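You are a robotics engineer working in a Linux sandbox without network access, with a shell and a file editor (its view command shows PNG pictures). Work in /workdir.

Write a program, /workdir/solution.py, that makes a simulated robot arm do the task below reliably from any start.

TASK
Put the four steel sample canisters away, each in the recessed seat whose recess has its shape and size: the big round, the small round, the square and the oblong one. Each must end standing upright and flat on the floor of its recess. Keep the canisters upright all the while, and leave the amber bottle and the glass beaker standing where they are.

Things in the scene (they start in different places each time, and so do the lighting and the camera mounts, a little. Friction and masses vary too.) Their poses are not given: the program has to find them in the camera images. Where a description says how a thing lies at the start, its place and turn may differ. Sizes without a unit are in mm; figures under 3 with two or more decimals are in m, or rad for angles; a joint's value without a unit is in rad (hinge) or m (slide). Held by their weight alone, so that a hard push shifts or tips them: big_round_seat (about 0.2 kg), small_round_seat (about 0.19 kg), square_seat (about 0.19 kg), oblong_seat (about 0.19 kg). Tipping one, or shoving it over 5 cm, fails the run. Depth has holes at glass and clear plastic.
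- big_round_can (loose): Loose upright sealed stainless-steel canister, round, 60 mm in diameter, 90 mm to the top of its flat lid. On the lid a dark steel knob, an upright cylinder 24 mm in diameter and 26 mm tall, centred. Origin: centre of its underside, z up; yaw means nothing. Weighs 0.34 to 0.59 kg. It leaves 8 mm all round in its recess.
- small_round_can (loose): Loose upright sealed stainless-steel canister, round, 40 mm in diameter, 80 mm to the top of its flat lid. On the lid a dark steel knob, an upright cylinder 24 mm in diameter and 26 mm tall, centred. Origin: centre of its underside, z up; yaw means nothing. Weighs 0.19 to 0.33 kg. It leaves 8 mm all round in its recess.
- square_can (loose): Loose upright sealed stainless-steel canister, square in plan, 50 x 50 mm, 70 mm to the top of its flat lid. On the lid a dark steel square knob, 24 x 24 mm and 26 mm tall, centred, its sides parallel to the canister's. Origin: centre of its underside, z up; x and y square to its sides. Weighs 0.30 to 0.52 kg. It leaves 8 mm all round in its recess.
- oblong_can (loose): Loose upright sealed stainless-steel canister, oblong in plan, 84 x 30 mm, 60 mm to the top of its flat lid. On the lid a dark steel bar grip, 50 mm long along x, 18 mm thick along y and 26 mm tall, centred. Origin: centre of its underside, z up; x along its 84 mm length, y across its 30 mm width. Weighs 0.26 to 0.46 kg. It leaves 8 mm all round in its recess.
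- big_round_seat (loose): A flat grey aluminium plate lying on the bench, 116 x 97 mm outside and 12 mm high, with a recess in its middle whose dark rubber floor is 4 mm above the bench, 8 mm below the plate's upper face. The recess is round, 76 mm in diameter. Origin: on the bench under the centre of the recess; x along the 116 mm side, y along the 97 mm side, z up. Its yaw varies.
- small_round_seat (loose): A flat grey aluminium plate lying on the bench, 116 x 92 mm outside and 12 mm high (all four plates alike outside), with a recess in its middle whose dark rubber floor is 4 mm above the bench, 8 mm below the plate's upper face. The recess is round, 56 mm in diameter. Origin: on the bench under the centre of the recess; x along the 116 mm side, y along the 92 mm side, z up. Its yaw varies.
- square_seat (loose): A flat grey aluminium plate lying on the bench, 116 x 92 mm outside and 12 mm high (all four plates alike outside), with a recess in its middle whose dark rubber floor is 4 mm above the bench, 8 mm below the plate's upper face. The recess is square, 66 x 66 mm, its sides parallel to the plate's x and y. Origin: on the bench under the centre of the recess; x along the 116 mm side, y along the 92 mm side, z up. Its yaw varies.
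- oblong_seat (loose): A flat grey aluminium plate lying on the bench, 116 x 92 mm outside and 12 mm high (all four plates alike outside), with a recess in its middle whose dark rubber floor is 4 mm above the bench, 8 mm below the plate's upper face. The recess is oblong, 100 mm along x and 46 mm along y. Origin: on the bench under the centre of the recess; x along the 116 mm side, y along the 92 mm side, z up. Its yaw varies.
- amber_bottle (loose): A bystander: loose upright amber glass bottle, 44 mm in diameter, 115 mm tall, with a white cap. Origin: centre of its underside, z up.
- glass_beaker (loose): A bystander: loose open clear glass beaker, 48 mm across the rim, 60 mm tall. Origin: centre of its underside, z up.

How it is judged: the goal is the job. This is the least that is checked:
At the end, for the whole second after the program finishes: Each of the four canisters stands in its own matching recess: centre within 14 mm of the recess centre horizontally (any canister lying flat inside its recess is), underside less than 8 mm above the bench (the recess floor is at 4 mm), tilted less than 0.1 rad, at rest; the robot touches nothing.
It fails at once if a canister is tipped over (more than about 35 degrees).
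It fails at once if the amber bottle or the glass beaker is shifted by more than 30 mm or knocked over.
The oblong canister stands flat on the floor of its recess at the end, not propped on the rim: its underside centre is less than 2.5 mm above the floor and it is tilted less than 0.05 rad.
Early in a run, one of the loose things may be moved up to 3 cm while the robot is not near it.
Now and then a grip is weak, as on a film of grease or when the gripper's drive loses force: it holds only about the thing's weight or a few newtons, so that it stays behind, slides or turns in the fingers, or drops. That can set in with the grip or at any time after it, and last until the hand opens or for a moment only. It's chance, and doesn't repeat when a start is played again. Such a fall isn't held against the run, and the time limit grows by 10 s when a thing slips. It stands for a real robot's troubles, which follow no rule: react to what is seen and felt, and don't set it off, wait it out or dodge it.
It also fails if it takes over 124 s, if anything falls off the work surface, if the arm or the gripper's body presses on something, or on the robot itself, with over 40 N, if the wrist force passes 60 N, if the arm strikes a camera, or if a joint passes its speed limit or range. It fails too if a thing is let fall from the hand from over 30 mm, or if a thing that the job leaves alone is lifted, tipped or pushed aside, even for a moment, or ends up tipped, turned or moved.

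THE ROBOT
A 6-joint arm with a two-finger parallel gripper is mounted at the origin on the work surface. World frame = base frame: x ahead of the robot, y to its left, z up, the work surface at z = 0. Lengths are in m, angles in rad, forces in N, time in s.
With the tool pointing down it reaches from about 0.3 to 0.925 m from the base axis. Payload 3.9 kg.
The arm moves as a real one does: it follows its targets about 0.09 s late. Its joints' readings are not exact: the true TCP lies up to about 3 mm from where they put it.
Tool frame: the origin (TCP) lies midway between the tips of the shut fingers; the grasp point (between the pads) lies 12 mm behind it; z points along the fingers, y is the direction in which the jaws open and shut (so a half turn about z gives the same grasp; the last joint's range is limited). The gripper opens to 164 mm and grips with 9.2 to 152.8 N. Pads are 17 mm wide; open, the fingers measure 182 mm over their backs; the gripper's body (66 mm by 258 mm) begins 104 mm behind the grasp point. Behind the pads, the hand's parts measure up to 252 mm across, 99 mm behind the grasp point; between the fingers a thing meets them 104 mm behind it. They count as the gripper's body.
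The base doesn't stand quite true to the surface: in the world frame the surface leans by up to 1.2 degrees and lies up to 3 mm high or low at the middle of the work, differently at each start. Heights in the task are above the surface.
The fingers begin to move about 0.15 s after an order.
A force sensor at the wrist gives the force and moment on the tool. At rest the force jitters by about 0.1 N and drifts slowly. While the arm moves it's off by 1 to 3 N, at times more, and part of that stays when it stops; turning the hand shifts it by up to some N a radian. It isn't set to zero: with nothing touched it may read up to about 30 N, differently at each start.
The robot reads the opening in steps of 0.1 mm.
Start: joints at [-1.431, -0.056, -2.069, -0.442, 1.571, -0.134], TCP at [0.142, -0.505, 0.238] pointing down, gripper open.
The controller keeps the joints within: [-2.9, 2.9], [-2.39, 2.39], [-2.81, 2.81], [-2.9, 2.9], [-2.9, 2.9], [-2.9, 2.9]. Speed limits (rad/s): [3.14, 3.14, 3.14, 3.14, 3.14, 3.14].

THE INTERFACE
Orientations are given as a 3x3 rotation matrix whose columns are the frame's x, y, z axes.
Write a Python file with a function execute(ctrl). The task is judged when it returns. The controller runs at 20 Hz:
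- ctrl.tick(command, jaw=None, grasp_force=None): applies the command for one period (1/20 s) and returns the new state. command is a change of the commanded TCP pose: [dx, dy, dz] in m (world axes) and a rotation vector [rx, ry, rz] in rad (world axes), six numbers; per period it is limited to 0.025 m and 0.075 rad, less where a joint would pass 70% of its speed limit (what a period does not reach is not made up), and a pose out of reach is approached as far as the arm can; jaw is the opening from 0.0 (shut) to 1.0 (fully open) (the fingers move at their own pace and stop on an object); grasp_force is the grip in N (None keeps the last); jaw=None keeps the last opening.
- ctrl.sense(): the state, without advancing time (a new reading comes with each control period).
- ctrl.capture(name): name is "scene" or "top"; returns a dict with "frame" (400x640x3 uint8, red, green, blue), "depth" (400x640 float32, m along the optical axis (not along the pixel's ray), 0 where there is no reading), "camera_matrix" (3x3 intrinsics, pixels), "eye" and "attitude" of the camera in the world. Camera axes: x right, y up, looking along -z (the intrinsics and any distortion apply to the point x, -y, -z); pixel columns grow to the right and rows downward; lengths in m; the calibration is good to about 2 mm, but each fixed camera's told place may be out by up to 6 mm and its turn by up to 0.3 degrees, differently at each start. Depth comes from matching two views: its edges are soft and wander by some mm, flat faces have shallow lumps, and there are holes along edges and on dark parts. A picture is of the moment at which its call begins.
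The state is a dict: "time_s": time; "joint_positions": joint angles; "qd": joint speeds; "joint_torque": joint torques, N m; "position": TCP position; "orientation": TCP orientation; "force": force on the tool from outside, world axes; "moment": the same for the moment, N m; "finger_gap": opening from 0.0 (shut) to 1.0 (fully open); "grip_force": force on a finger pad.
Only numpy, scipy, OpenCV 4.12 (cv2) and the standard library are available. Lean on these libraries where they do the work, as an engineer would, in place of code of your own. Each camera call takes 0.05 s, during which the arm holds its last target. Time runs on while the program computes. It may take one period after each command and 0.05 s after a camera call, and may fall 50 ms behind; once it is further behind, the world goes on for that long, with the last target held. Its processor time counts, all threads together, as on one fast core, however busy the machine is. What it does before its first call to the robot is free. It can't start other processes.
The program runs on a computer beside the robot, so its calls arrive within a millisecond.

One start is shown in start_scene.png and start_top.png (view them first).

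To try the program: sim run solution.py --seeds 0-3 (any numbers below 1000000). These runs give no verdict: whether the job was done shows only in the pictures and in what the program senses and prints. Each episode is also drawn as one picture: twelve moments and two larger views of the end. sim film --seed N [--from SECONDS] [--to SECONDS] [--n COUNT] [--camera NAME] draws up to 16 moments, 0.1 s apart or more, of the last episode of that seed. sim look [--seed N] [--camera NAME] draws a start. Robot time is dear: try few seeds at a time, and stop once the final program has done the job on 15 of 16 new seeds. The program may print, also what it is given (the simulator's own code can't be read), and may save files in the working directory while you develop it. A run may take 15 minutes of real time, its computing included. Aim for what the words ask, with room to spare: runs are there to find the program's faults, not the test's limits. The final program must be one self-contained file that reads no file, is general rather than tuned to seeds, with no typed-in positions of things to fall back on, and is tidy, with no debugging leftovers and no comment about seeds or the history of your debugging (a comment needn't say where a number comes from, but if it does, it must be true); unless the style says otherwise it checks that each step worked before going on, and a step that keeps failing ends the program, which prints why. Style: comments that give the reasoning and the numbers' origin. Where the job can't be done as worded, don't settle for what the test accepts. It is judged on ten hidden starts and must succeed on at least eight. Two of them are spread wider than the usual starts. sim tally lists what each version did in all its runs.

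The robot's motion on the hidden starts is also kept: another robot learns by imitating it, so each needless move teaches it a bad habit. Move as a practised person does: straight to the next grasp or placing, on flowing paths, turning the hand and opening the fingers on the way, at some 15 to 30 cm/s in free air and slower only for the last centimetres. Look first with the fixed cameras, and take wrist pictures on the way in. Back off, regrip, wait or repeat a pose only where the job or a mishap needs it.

View /workdir/start_scene.png

View /workdir/start_top.png

```bash
cd /workdir; ls -la; sim --help; sim run --help; sim look --help; sim film --help; nproc; python3 -c "import matplotlib; print(1)"
```

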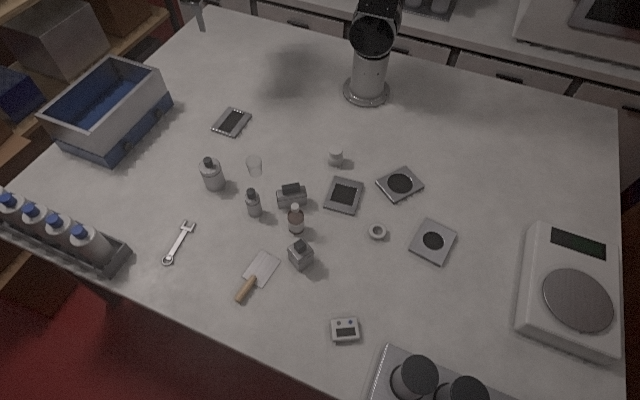

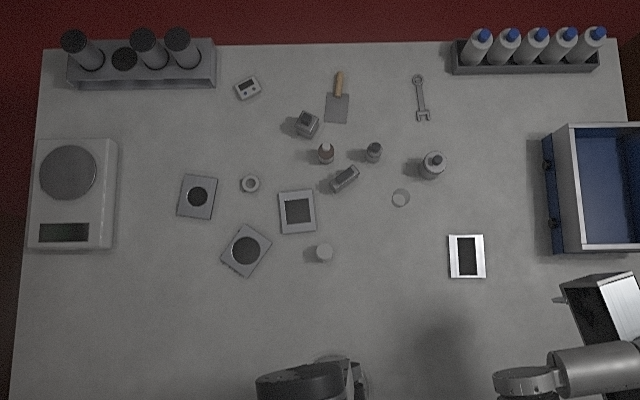

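```text
total 692
drwxr-xr-x  3 agent agent   4096 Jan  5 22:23 .
drwxr-xr-x 23 root  root    4096 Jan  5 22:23 ..
drwxr-xr-x  2 agent agent   4096 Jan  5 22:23 pics
-rw-r--r--  1 agent agent 339175 Jan  1  1970 start_scene.png
-rw-r--r--  1 agent agent 355411 Jan  1  1970 start_top.png
usage: sim [-h] {run,look,film,tally} ...

positional arguments:
  {run,look,film,tally}

options:
  -h, --help            show this help message and exit
usage: sim run [-h] [--seeds SEEDS] [--film] program

positional arguments:
  program

options:
  -h, --help     show this help message and exit
  --seeds SEEDS
  --film
usage: sim look [-h] [--seed SEED] [--camera CAMERA]

options:
  -h, --help       show this help message and exit
  --seed SEED
  --camera CAMERA
usage: sim film [-h] [--seed SEED] [--from START] [--to STOP] [--n N]
                [--camera CAMERA]

options:
  -h, --help       show this help message and exit
  --seed SEED
  --from START
  --to STOP
  --n N
  --camera CAMERA
4
Traceback (most recent call last):
  File "<string>", line 1, in <module>
    import matplotlib; print(1)
    ^^^^^^^^^^^^^^^^^
ModuleNotFoundError: No module named 'matplotlib'
```

```bash
cd /workdir; mkdir -p data; cat > grab.py <<'E'
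import numpy as np, pickle, time, os
def execute(ctrl):
    d={'state':ctrl.sense(),'top':[],'scene':[]}
    for i in range(6):
        for n in('top','scene'):
            c=ctrl.capture(n); c['t']=ctrl.sense()['time_s']; d[n].append(c)
    k='%08x'%(int(abs(d['top'][0]['eye'][0])*1e9)%2**32)
    pickle.dump(d,open('data/g_%s.pkl'%k,'wb'))
    print(k,d['state'])
    for n in('top','scene'): print({a:b for a,b in d[n][0].items() if a not in('frame','depth')})
E
time sim run grab.py --seeds 0-3; ls data pics
```

```text
seed 0: ran (1.95 s, 0.05 s of it while the program computed)
  peaks (forces smoothed over 0.04 s; joint_speed as a share of its limit): {'wrist_N': 0.03, 'joint_speed': 0.0}
  printed:
    100d5bd5 {'time_s': 0.0, 'joint_positions': array([-1.43119987, -0.05598536, -2.06896108, -0.44137281,  1.57080082,
           -0.1342034 ]), 'qd': array([ 0.00030988, -0.00037863, -0.00053605, -0.00084442, -0.00096325,
            0.00016601]), 'joint_torque': array([-1.12517743e-01, -2.61871392e+01,  3.34246248e+01, -7.84755785e+00,
           -7.01729092e-03,  2.74464342e-03]), 'position': array([ 0.14192021, -0.50529326,  0.23820719]), 'orientation': array([[ 2.70391646e-01, -9.62750407e-01, -1.07783710e-04],
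           [-9.62750082e-01, -2.70391644e-01,  7.99357904e-04],
           [-7.98725962e-04, -1.12370924e-04, -9.99999675e-01]]), 'force': array([  7.16888271,  14.03055886, -23.51725843]), 'moment': array([ 0.48096914, -0.0192602 ,  0.13642831]), 'grip_force': 0.0, 'finger_gap': 0.9997866634158235}
    {'camera_matrix': array([[484.40848683,   0.        , 319.44898989],
           [  0.        , 484.40848683, 195.06448666],
           [  0.        ,   0.        ,   1.        ]]), 'eye': array([ 0.26931093, -0.00144846,  1.29786842]), 'attitude': array([[-0.02398405,  0.9792048 , -0.20145155],
           [-0.99962422, -0.02616544, -0.00817215],
           [-0.01327328,  0.20117985,  0.97946439]]), 't': 0.05}
    {'camera_matrix': array([[374.17455954,   0.        , 314.39683667],
           [  0.        , 374.17455954, 201.06105695],
           [  0.        ,   0.        ,   1.        ]]), 'eye': array([1.07376861, 0.24015934, 0.95188613]), 'attitude': array([[-0.38265522, -0.77039901,  0.50996111],
           [ 0.92372606, -0.3294616 ,  0.19541041],
           [ 0.01746862,  0.54583918,  0.83770785]]), 't': 0.1}
seed 1: ran (1.9 s)
  peaks (forces smoothed over 0.04 s; joint_speed as a share of its limit): {'wrist_N': 0.03, 'joint_speed': 0.0}
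  printed:
    1048b124 {'time_s': 0.0, 'joint_positions': array([-1.43120531, -0.05623097, -2.06954332, -0.44137832,  1.57079367,
           -0.13419912]), 'qd': array([-3.65875485e-05, -3.90214087e-04, -6.42206008e-04, -6.77913305e-04,
            6.43720897e-04,  9.60804685e-04]), 'joint_torque': array([ 4.50704870e-01, -3.12506105e+01,  2.95892341e+01, -7.81121764e+00,
            5.46394239e-02,  6.72093574e-03]), 'position': array([ 0.14187967, -0.5050407 ,  0.23801956]), 'orientation': array([[ 2.70382248e-01, -9.62753039e-01, -1.60925927e-04],
           [-9.62752392e-01, -2.70382254e-01,  1.12625579e-03],
           [-1.12781770e-03, -1.49587751e-04, -9.99999353e-01]]), 'force': array([  2.15899452, -13.19609267,  -6.05939603]), 'moment': array([ 0.04608444, -0.00442331,  0.04422944]), 'grip_force': 0.0, 'finger_gap': 0.9997866634158235}
    {'camera_matrix': array([[484.40848683,   0.        , 319.44898989],
           [  0.        , 484.40848683, 195.06448666],
           [  0.        ,   0.        ,   1.        ]]), 'eye': array([0.2731994 , 0.02501775, 1.32048983]), 'attitude': array([[-3.85910215e-02,  9.80541865e-01, -1.92479570e-01],
           [-9.99225743e-01, -3.93434550e-02, -8.70880149e-05],
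           [-7.65820474e-03,  1.92327180e-01,  9.81300977e-01]]), 't': 0.05}
    {'camera_matrix': array([[374.17455954,   0.        , 314.39683667],
           [  0.        , 374.17455954, 201.06105695],
           [  0.        ,   0.        ,   1.        ]]), 'eye': array([1.09118238, 0.23031794, 0.89884697]), 'attitude': array([[-0.33629891, -0.77238442,  0.53881848],
           [ 0.94169509, -0.28226907,  0.18312438],
           [ 0.01064937,  0.56898724,  0.82227739]]), 't': 0.1}
seed 2: ran (1.9 s)
  peaks (forces smoothed over 0.04 s; joint_speed as a share of its limit): {'wrist_N': 0.04, 'joint_speed': 0.0}
  printed:
    0f62deba {'time_s': 0.0, 'joint_positions': array([-1.43119432, -0.05622539, -2.06895928, -0.44137137,  1.57080128,
           -0.13419751]), 'qd': array([-0.00030287, -0.00067832,  0.00019124,  0.00017671,  0.00051629,
           -0.00088776]), 'joint_torque': array([-2.44761965e-01, -3.07650079e+01,  3.34523052e+01, -7.85491979e+00,
           -1.90253377e-02, -5.27893213e-03]), 'position': array([ 0.14192439, -0.50530121,  0.2383327 ]), 'orientation': array([[ 2.70391343e-01, -9.62750495e-01, -7.38789328e-05],
           [-9.62750335e-01, -2.70391341e-01,  5.61367402e-04],
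           [-5.60432968e-04, -8.06619185e-05, -9.99999840e-01]]), 'force': array([ -0.53374616,  -5.17623565, -20.13406627]), 'moment': array([ 0.09527539, -0.30615432,  0.07799161]), 'grip_force': 0.0, 'finger_gap': 0.9997866634158235}
    {'camera_matrix': array([[484.40848683,   0.        , 319.44898989],
           [  0.        , 484.40848683, 195.06448666],
           [  0.        ,   0.        ,   1.        ]]), 'eye': array([0.25813779, 0.02219786, 1.32027285]), 'attitude': array([[-0.09477048,  0.97338938, -0.20864244],
           [-0.99542984, -0.09513226,  0.00832348],
           [-0.01174664,  0.20847773,  0.97795657]]), 't': 0.05}
    {'camera_matrix': array([[374.17455954,   0.        , 314.39683667],
           [  0.        , 374.17455954, 201.06105695],
           [  0.        ,   0.        ,   1.        ]]), 'eye': array([1.08944494, 0.24392484, 0.9372617 ]), 'attitude': array([[-3.82527094e-01, -7.70575709e-01,  5.09790249e-01],
           [ 9.23944258e-01, -3.18925082e-01,  2.11219792e-01],
           [-1.75943368e-04,  5.51815067e-01,  8.33966487e-01]]), 't': 0.1}
seed 3: ran (1.9 s)
  peaks (forces smoothed over 0.04 s; joint_speed as a share of its limit): {'wrist_N': 0.04, 'joint_speed': 0.0}
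  printed:
    0ee12098 {'time_s': 0.0, 'joint_positions': array([-1.43119175, -0.05622877, -2.06896136, -0.44137334,  1.57081175,
           -0.13420004]), 'qd': array([-1.90355475e-04, -1.06417815e-04,  1.12022290e-03,  1.01196460e-03,
            2.28217609e-05, -1.23587429e-05]), 'joint_torque': array([-5.67467501e-01, -3.11973921e+01,  3.33069233e+01, -7.81521201e+00,
           -6.14652583e-02, -1.21769569e-03]), 'position': array([ 0.14192882, -0.50530017,  0.23833376]), 'orientation': array([[ 2.70396257e-01, -9.62749116e-01, -6.30632398e-05],
           [-9.62748957e-01, -2.70396250e-01,  5.59596283e-04],
           [-5.55802890e-04, -9.05986723e-05, -9.99999841e-01]]), 'force': array([ 6.56788331, -0.13213085,  0.40685873]), 'moment': array([-0.01476849, -0.08255031,  0.0616185 ]), 'grip_force': 0.0, 'finger_gap': 0.9997866634158235}
    {'camera_matrix': array([[484.40848683,   0.        , 319.44898989],
           [  0.        , 484.40848683, 195.06448666],
           [  0.        ,   0.        ,   1.        ]]), 'eye': array([0.24963497, 0.01613619, 1.31505561]), 'attitude': array([[ 0.02320188,  0.97996653, -0.19780614],
           [-0.99968189,  0.02078493, -0.01428651],
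           [-0.00988891,  0.19807469,  0.98013704]]), 't': 0.05}
    {'camera_matrix': array([[374.17455954,   0.        , 314.39683667],
           [  0.        , 374.17455954, 201.06105695],
           [  0.        ,   0.        ,   1.        ]]), 'eye': array([1.07332433, 0.23605388, 0.94400296]), 'attitude': array([[-0.37049751, -0.78481575,  0.49678551],
           [ 0.92880465, -0.30882902,  0.20480858],
           [-0.00731522,  0.53729776,  0.8433609 ]]), 't': 0.1}
4 run
data:
g_0ee12098.pkl
g_0f62deba.pkl
g_100d5bd5.pkl
g_1048b124.pkl

pics:

real	0m10.515s
user	0m0.034s
sys	0m0.019s
```

```bash
cd /workdir; cat > ren.sh <<'E'
#!/bin/bash
# record starts and name them by seed
sim run grab.py --seeds $1 | awk '/^seed/{s=$2;sub(":","",s)} /time_s/{print "mv data/g_"$1".pkl data/s"s".pkl"}' | sh
E
chmod +x ren.sh; cd data; mv g_100d5bd5.pkl s0.pkl; mv g_1048b124.pkl s1.pkl; mv g_0f62deba.pkl s2.pkl; mv g_0ee12098.pkl s3.pkl; cd ..
cat > v1.py <<'E'
import numpy as np,cv2,pickle,sys
def cloud(c,D):
    K=c['camera_matrix'];v,u=np.mgrid[:400,:640]
    P=np.stack([(u-K[0,2])/K[0,0]*D,-(v-K[1,2])/K[1,1]*D,-D],-1)
    return P@c['attitude'].T+c['eye']
s=sys.argv[1]
d=pickle.load(open(f'data/s{s}.pkl','rb'))
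for n in('top','scene'):
    cs=d[n];F=np.mean([c['frame'] for c in cs],0);Ds=np.array([c['depth'] for c in cs])
    cnt=(Ds>0).sum(0);D=Ds.sum(0)/np.maximum(cnt,1)
    P=cloud(cs[0],D);m=(cnt==6)&(abs(P[...,2])<.03)&(P[...,0]>.25)&(P[...,0]<.85)&(abs(P[...,1])<.55)
    A=np.dstack([P[...,:2],np.ones((400,640))])
    mm=m
    for t in(.01,.005,.004,.004):
        w=np.linalg.lstsq(A[mm],P[...,2][mm],rcond=None)[0];H=P[...,2]-A@w;mm=m&(abs(H)<t)
    print(n,w,H[mm].std(),'temporal',np.median(Ds.std(0)[mm]),np.median(np.std([c['frame'] for c in cs],0)[mm]),[c['t'] for c in cs])
    h=cv2.applyColorMap(np.clip((H+.006)/.03*255,0,255).astype('u1'),cv2.COLORMAP_JET);h[cnt==0]=0
    h2=cv2.applyColorMap(np.clip((H)/.13*255,0,255).astype('u1'),cv2.COLORMAP_JET);h2[cnt==0]=0
    sl=np.s_[80:310,150:520] if n=='top' else np.s_[80:310,140:510]
    g=lambda f:np.clip(f[...,::-1]*1.6,0,255).astype('u1')[sl]
    o=np.vstack([np.hstack([g(F),g(cs[0]['frame'])]),np.hstack([h[sl],h2[sl]])])
    cv2.imwrite(f'pics/v_{n}.png',cv2.resize(o,None,fx=2.6,fy=2.6,interpolation=cv2.INTER_CUBIC))
E
python3 v1.py 0
```

View /workdir/pics/v_top.png

View /workdir/pics/v_scene.png

```text
top [-0.00071603  0.01267356  0.00715185] 0.0017725095629585587 temporal 0.002496697 1.8257418583505538 [0.05, 0.15, 0.25, 0.35, 0.45, 0.55]
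scene [-0.00423153  0.01479188  0.01029367] 0.0014902960321479955 temporal 0.0018926522 1.1547005383792515 [0.1, 0.2, 0.3, 0.4, 0.5, 0.6]
```

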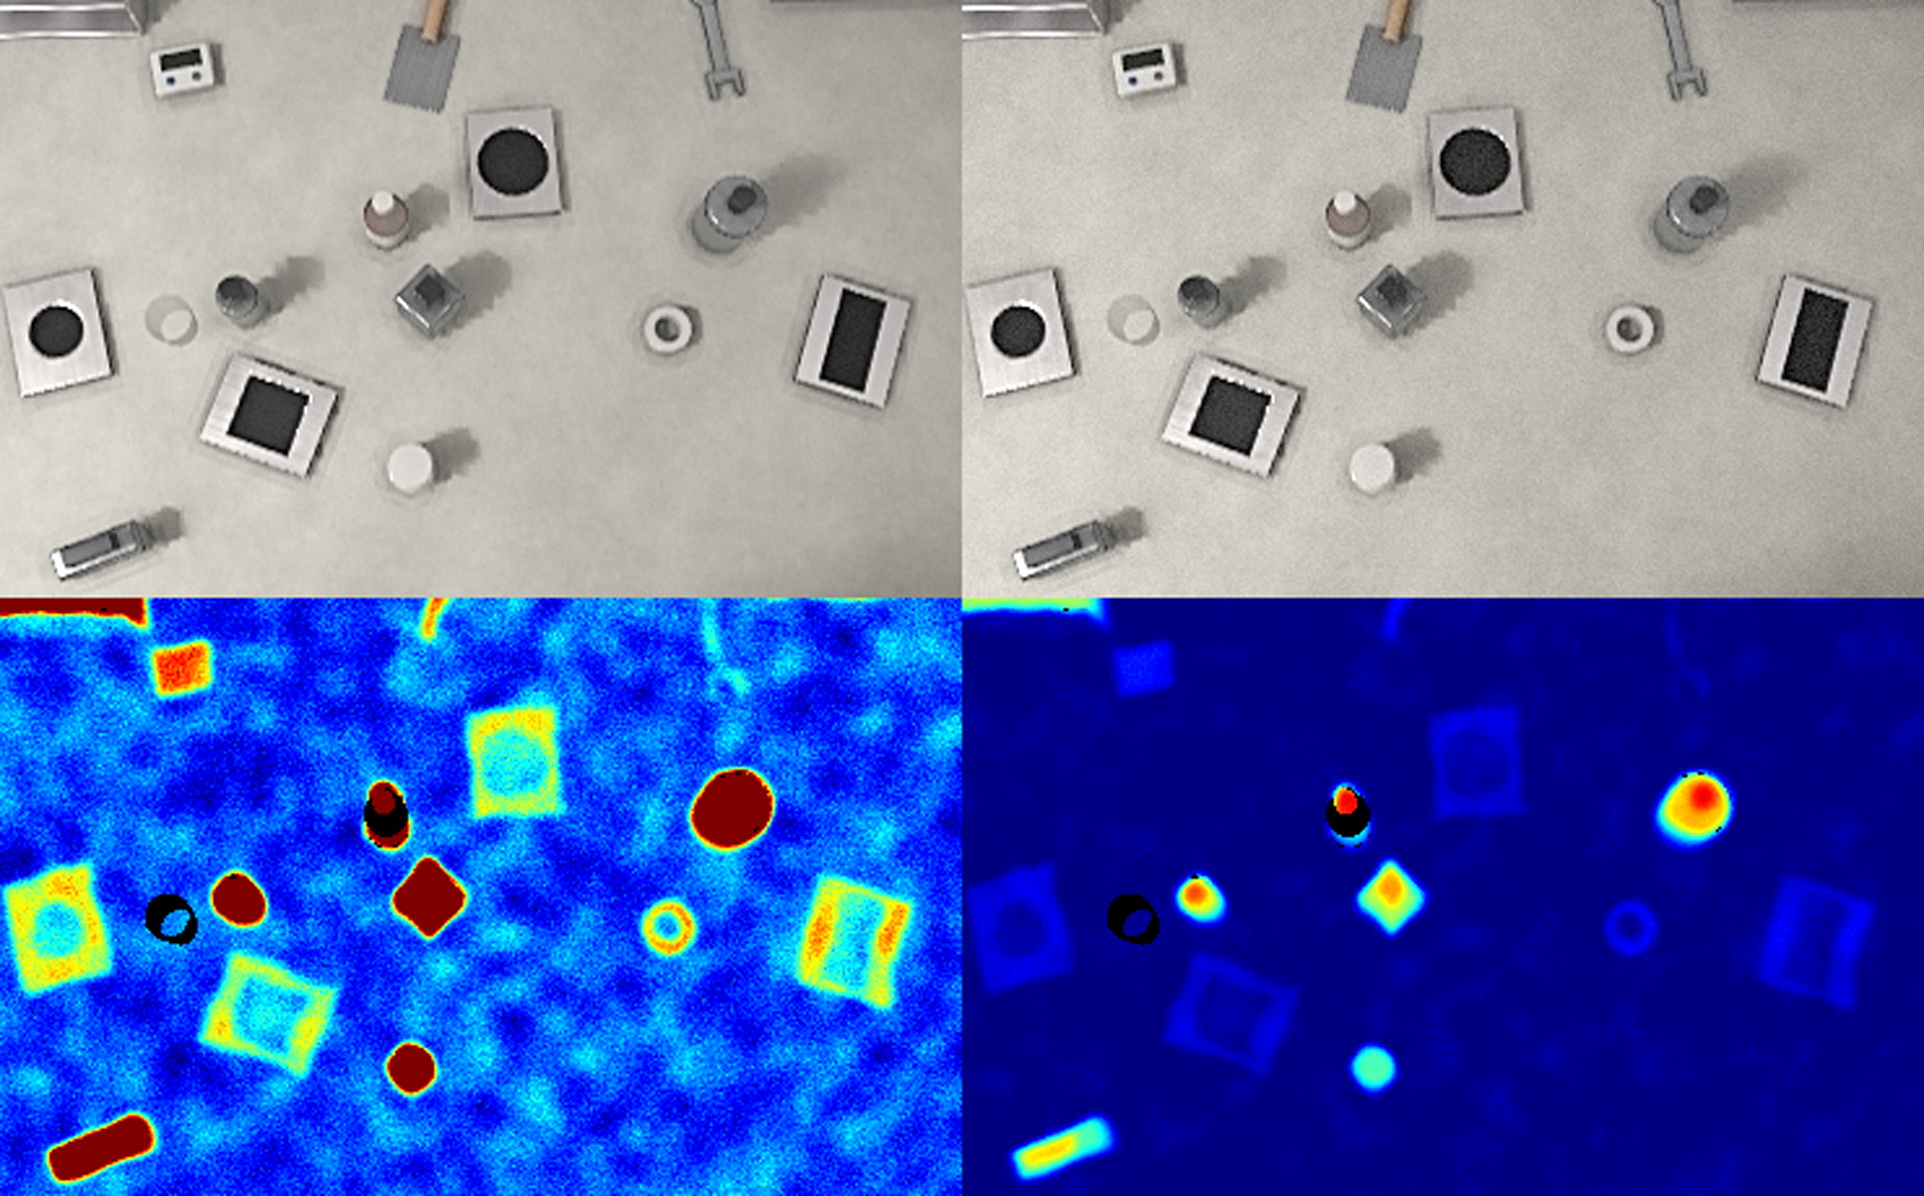

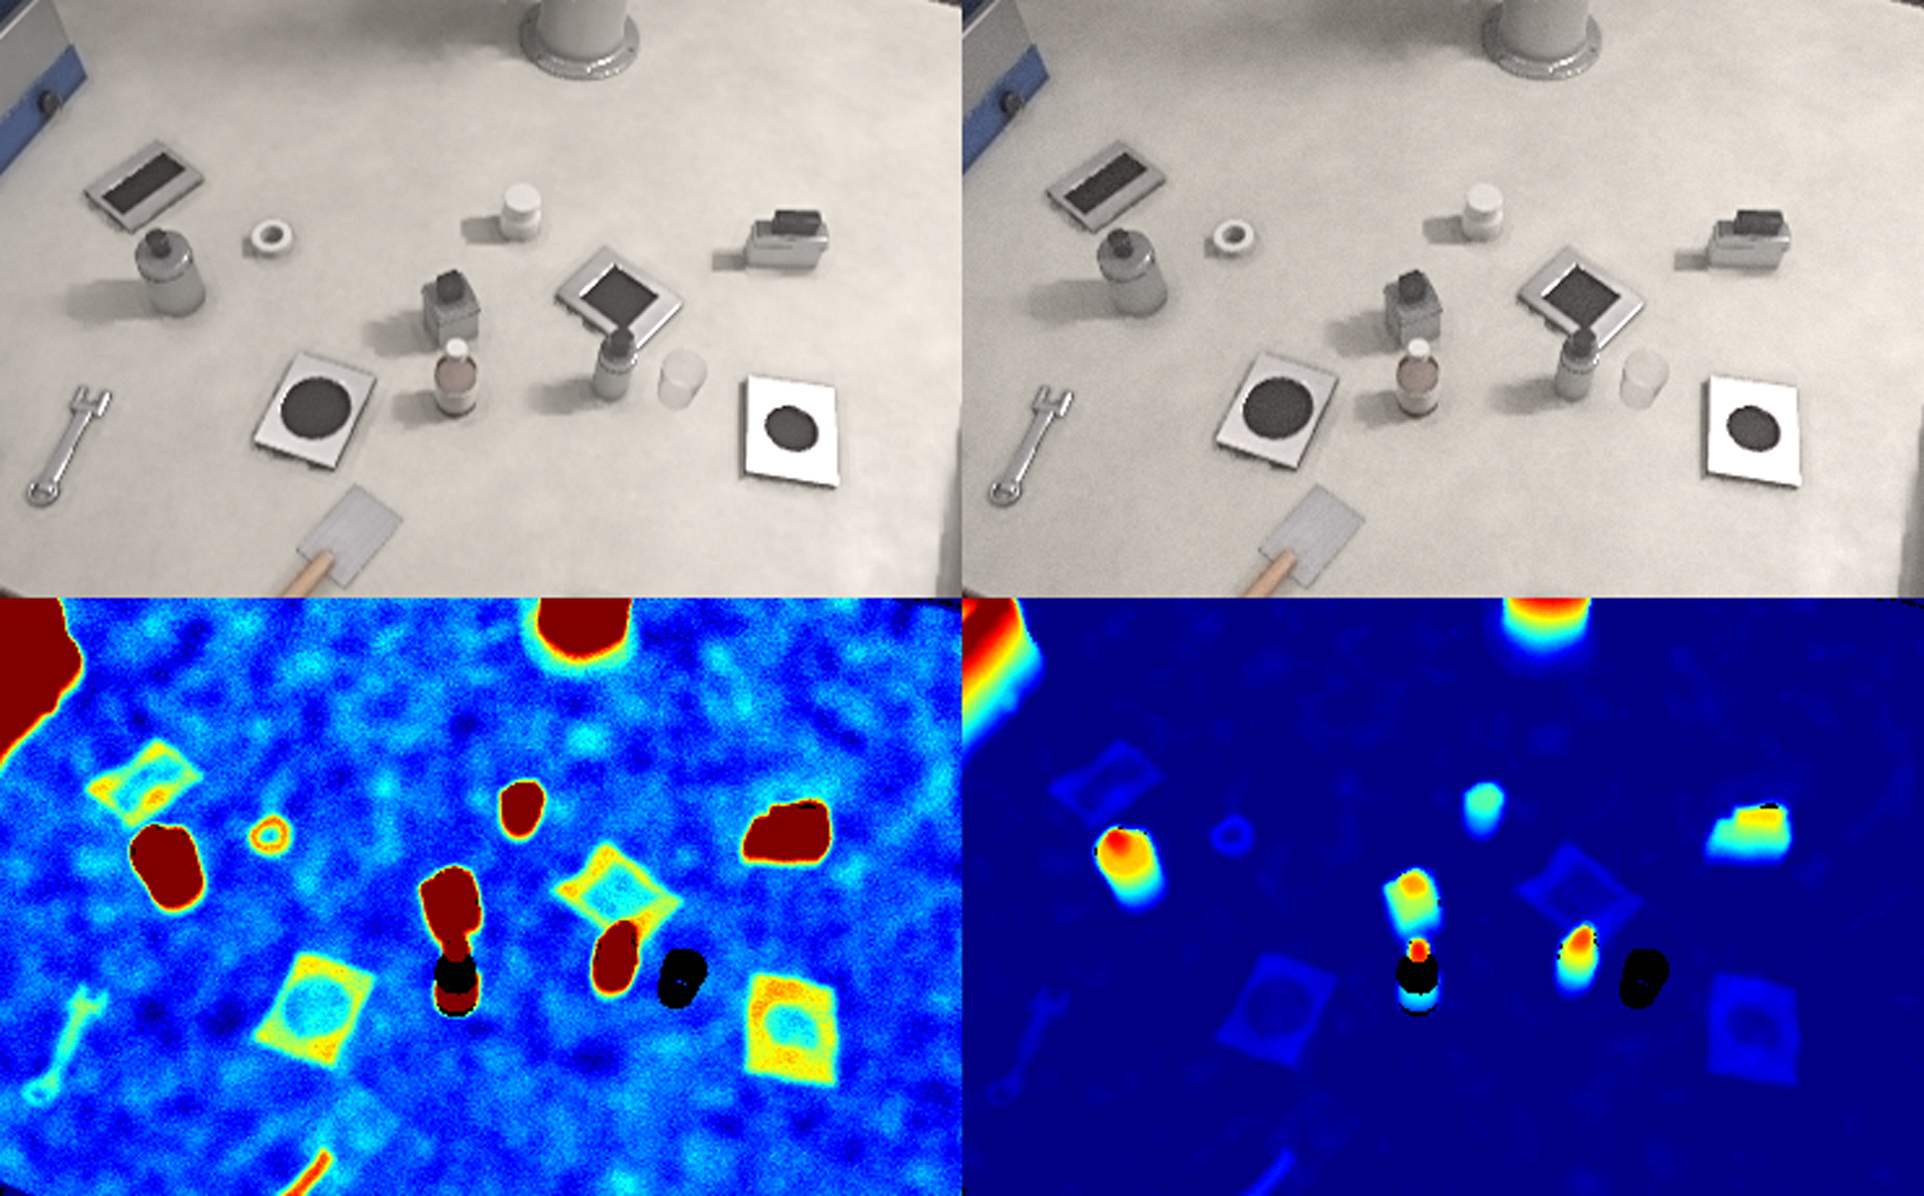

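```bash
cd /workdir; cat > hand.py <<'E'
import numpy as np, pickle
from scipy.spatial.transform import Rotation as Ro
def Rz(a): return np.array([[np.cos(a),np.sin(a),0],[np.sin(a),-np.cos(a),0],[0,0,-1]])
def execute(ctrl):
    s=ctrl.sense();p=s['position'].copy();R=s['orientation'].copy();out=[];log=[]
    def snap():
        d={'state':ctrl.sense(),'top':[],'scene':[]}
        for i in range(2):
            for n in('top','scene'): d[n].append(ctrl.capture(n))
        out.append(d)
    snap()
    for q,a,j in[((.5,-.25,.2),-1.2,.35),((.5,-.25,.2),0,.35),((.55,0,.18),0,.35),((.55,0,.18),.8,.35),((.55,0,.18),1.57,.35),((.55,0,.18),2.4,.15),((.5,.25,.18),1.2,.35),((.5,.25,.18),0,0.)]:
        q=np.array(q);rv=Ro.from_matrix(Rz(a)@R.T).as_rotvec();dp=q-p
        n=int(max(np.linalg.norm(dp)/.009,np.linalg.norm(rv)/.04,8));u=np.diff((1-np.cos(np.linspace(0,np.pi,n+1)))/2)
        for k in list(u)+[0]*10:
            p=p+dp*k;s=ctrl.tick(np.r_[dp*k,rv*k],jaw=j,grasp_force=40);log.append((p.copy(),s))
        R=Rz(a);snap();print(np.round((s['position']-p)*1e3,2),np.round(Ro.from_matrix(s['orientation']@R.T).as_rotvec(),4),s['force'].round(2),s['moment'].round(3),s['grip_force'])
    pickle.dump((out,log),open('data/hand_%d.pkl'%(out[0]['top'][0]['eye'][0]*1e4),'wb'))
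E
sim run hand.py --seeds 0-1; ./ren.sh 4-15; ls data
cat > v2.py <<'E'
import numpy as np,cv2,pickle
out,log=pickle.load(open('data/hand_2693.pkl','rb'))
for n in('top','scene'):
    T=[]
    for d in out:
        c=d[n][0];K=c['camera_matrix'];q=(d['state']['position']+[0,0,.08]-c['eye'])@c['attitude']
        u,v=K[0,2]+K[0,0]*q[0]/-q[2],K[1,2]+K[0,0]*q[1]/q[2]
        M=np.array([[2.4,0,160-2.4*u],[0,2.4,170-2.4*v]])
        D=c['depth'];h=cv2.applyColorMap(np.clip((D+q[2]+.2)/.4*255,0,255).astype('u1'),cv2.COLORMAP_JET);h[D==0]=0
        T.append(np.hstack([cv2.warpAffine(x,M,(320,340),flags=cv2.INTER_CUBIC) for x in(cv2.convertScaleAbs(c['frame'][...,::-1],alpha=1.6),h)]))
    cv2.imwrite(f'pics/v_{n}.png',np.vstack([np.hstack(T[i:i+3]) for i in(0,3,6)]))
for p,s in log[:62:2]: print(s['time_s'],((s['position']-p)*1e3).round(1),s['force'].round(2),s['moment'].round(3),round(s['finger_gap']*164,1))
E
python3 v2.py
```

View /workdir/pics/v_top.png

View /workdir/pics/v_scene.png

```text
seed 0: ran (18.31 s, 0.06 s of it while the program computed)
  peaks (forces smoothed over 0.04 s; joint_speed as a share of its limit): {'wrist_N': 1.49, 'joint_speed': 0.55}
  printed:
    [-0.03 -0.23  0.3 ] [-0.0009 -0.0001 -0.0001] [  7.14  14.04 -23.87] [0.473 0.017 0.148] 0.0
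    [ 0.22 -0.09  0.38] [-0.0004 -0.0009  0.0003] [  6.55  13.82 -23.73] [ 0.268 -0.151 -0.009] 0.0
    [ 0.   -0.09  0.28] [ 0.0003 -0.0008 -0.0001] [  6.5   13.75 -23.48] [ 0.261 -0.15  -0.025] 0.0
    [ 0.14 -0.2   0.4 ] [-0.     -0.001   0.0001] [  6.5   13.26 -23.66] [ 0.274 -0.322 -0.127] 0.0
    [ 0.02 -0.15  0.25] [ 0.0008 -0.      0.    ] [  6.97  13.05 -23.53] [ 0.389 -0.44  -0.135] 0.0
    [ 0.03 -0.18  0.29] [ 0.0009  0.0005 -0.0002] [  7.22  13.12 -23.55] [ 0.579 -0.426 -0.075] 0.0
    [ 0.04 -0.22  0.29] [ 0.0009 -0.0003 -0.0001] [  6.64  13.36 -23.4 ] [ 0.309 -0.394 -0.132] 0.0
    [-0.02 -0.18  0.24] [-0.0002 -0.0006 -0.    ] [  6.38  13.89 -23.46] [ 0.255 -0.171 -0.032] 0.0
seed 1: ran (18.25 s)
  peaks (forces smoothed over 0.04 s; joint_speed as a share of its limit): {'wrist_N': 1.48, 'joint_speed': 0.55}
  printed:
    [ 0.01 -0.49  0.49] [-0.0012 -0.0002 -0.0001] [  2.18 -13.06  -6.07] [0.051 0.01  0.029] 0.0
    [ 0.31 -0.38  0.6 ] [-0.0005 -0.0013  0.0003] [  2.36 -12.87  -5.95] [-0.023  0.073 -0.193] 0.0
    [ 0.04 -0.33  0.47] [ 0.0003 -0.0012 -0.0001] [  2.54 -12.83  -6.03] [-0.031  0.089 -0.194] 0.0
    [ 0.19 -0.33  0.59] [ 0.0003 -0.0013  0.0002] [  2.18 -12.59  -6.11] [-0.097  0.083 -0.192] 0.0
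    [ 0.07 -0.4   0.46] [ 0.0012 -0.0001  0.    ] [  1.89 -12.6   -5.93] [-0.154  0.023 -0.094] 0.0
    [ 0.08 -0.44  0.48] [ 0.0013  0.0007 -0.0003] [  1.74 -12.97  -5.99] [-0.147 -0.034  0.085] 0.0
    [ 0.11 -0.56  0.48] [ 0.0009 -0.0006 -0.0001] [  2.09 -12.46  -6.11] [-0.134  0.066 -0.161] 0.0
    [-0.   -0.42  0.41] [-0.0002 -0.0008  0.    ] [  2.17 -12.71  -5.85] [-0.019  0.084 -0.191] 0.0
seed 0 drawn, picture: /workdir/pics/film_6_0.png
seed 1 drawn, picture: /workdir/pics/film_6_1.png
2 run
hand_2693.pkl
hand_2731.pkl
s0.pkl
s1.pkl
s10.pkl
s11.pkl
s12.pkl
s13.pkl
s14.pkl
s15.pkl
s2.pkl
s3.pkl
s4.pkl
s5.pkl
s6.pkl
s7.pkl
s8.pkl
s9.pkl
0.25 [-0.4 -0.3  0.1] [  7.09  13.91 -23.52] [ 0.477 -0.016  0.153] 164.0
0.35 [-2.5 -2.2  0.5] [  6.5   14.21 -23.23] [0.424 0.068 0.128] 164.0
0.45 [-4.8 -4.1  1.2] [  6.7   13.5  -22.81] [0.412 0.075 0.141] 154.8
0.55 [-6.9 -5.5  1.3] [  6.26  13.84 -24.46] [0.443 0.066 0.126] 140.6
0.65 [-8.9 -6.8  1.4] [  6.12  14.61 -23.36] [0.434 0.057 0.123] 125.8
0.75 [-10.8  -8.    1.6] [  4.96  12.75 -22.73] [0.429 0.055 0.143] 110.9
0.85 [-12.5  -9.3   1.7] [  6.69  12.56 -23.26] [0.448 0.05  0.145] 95.9
0.95 [-14.1 -10.4   1.9] [  5.99  12.73 -24.28] [0.444 0.04  0.123] 81.1
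1.05 [-15.4 -11.4   2.1] [  6.55  14.02 -23.06] [0.454 0.037 0.124] 66.3
1.15 [-16.5 -12.2   2.2] [  7.41  13.97 -23.51] [0.461 0.032 0.146] 58.4
1.25 [-17.3 -12.7   2.3] [  6.39  14.07 -23.49] [0.458 0.022 0.126] 57.5
1.35 [-17.9 -13.1   2.7] [  6.24  15.23 -25.13] [ 0.451 -0.001  0.133] 57.4
1.45 [-18.1 -13.4   3.1] [  6.89  12.66 -23.48] [0.483 0.011 0.129] 57.4
1.55 [-18.1 -13.1   3. ] [  6.99  14.73 -22.65] [ 0.448 -0.045  0.139] 57.4
1.65 [-18.3 -12.1   2. ] [  7.32  15.16 -22.42] [ 0.512 -0.015  0.134] 57.4
1.75 [-17.7 -11.6   1.8] [  7.25  15.16 -23.87] [ 0.501 -0.024  0.134] 57.4
1.85 [-16.8 -10.9   1.8] [  8.08  14.02 -24.12] [ 0.489 -0.035  0.127] 57.4
1.95 [-15.7 -10.    1.6] [  8.95  14.23 -24.11] [ 0.515 -0.036  0.128] 57.4
2.05 [-14.2  -8.9   1.5] [  8.88  14.67 -23.39] [ 0.495 -0.068  0.118] 57.4
2.15 [-12.6  -7.7   1.3] [  6.9   15.14 -24.2 ] [ 0.516 -0.046  0.124] 57.4
2.25 [-10.7  -6.3   1.1] [  7.96  14.53 -22.83] [ 0.532 -0.045  0.126] 57.4
2.35 [-8.5 -5.   1. ] [  7.75  14.63 -23.95] [ 0.499 -0.076  0.132] 57.4
2.45 [-6.  -3.7  0.8] [  7.51  15.22 -23.89] [ 0.527 -0.067  0.12 ] 57.4
2.55 [-3.6 -2.3  0.6] [  7.61  14.53 -23.7 ] [ 0.528 -0.089  0.127] 57.4
2.65 [-1.3 -0.8  0.3] [  8.11  14.52 -23.63] [ 0.496 -0.089  0.122] 57.4
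2.75 [-0.2 -0.1  0.2] [  7.18  14.35 -23.81] [ 0.465 -0.039  0.129] 57.4
2.85 [-0.1 -0.2  0.3] [  6.94  13.92 -23.62] [ 0.456 -0.01   0.133] 57.4
2.95 [-0.1 -0.2  0.3] [  7.03  14.06 -23.69] [ 0.469 -0.017  0.123] 57.4
3.05 [-0.  -0.2  0.3] [  7.08  14.01 -23.63] [0.462 0.009 0.132] 57.4
3.15 [-0.  -0.2  0.3] [  7.14  14.04 -23.87] [0.473 0.017 0.148] 57.4
3.45 [-0.  -0.2  0.3] [  7.01  14.04 -23.49] [ 0.462 -0.005  0.115] 57.4
```

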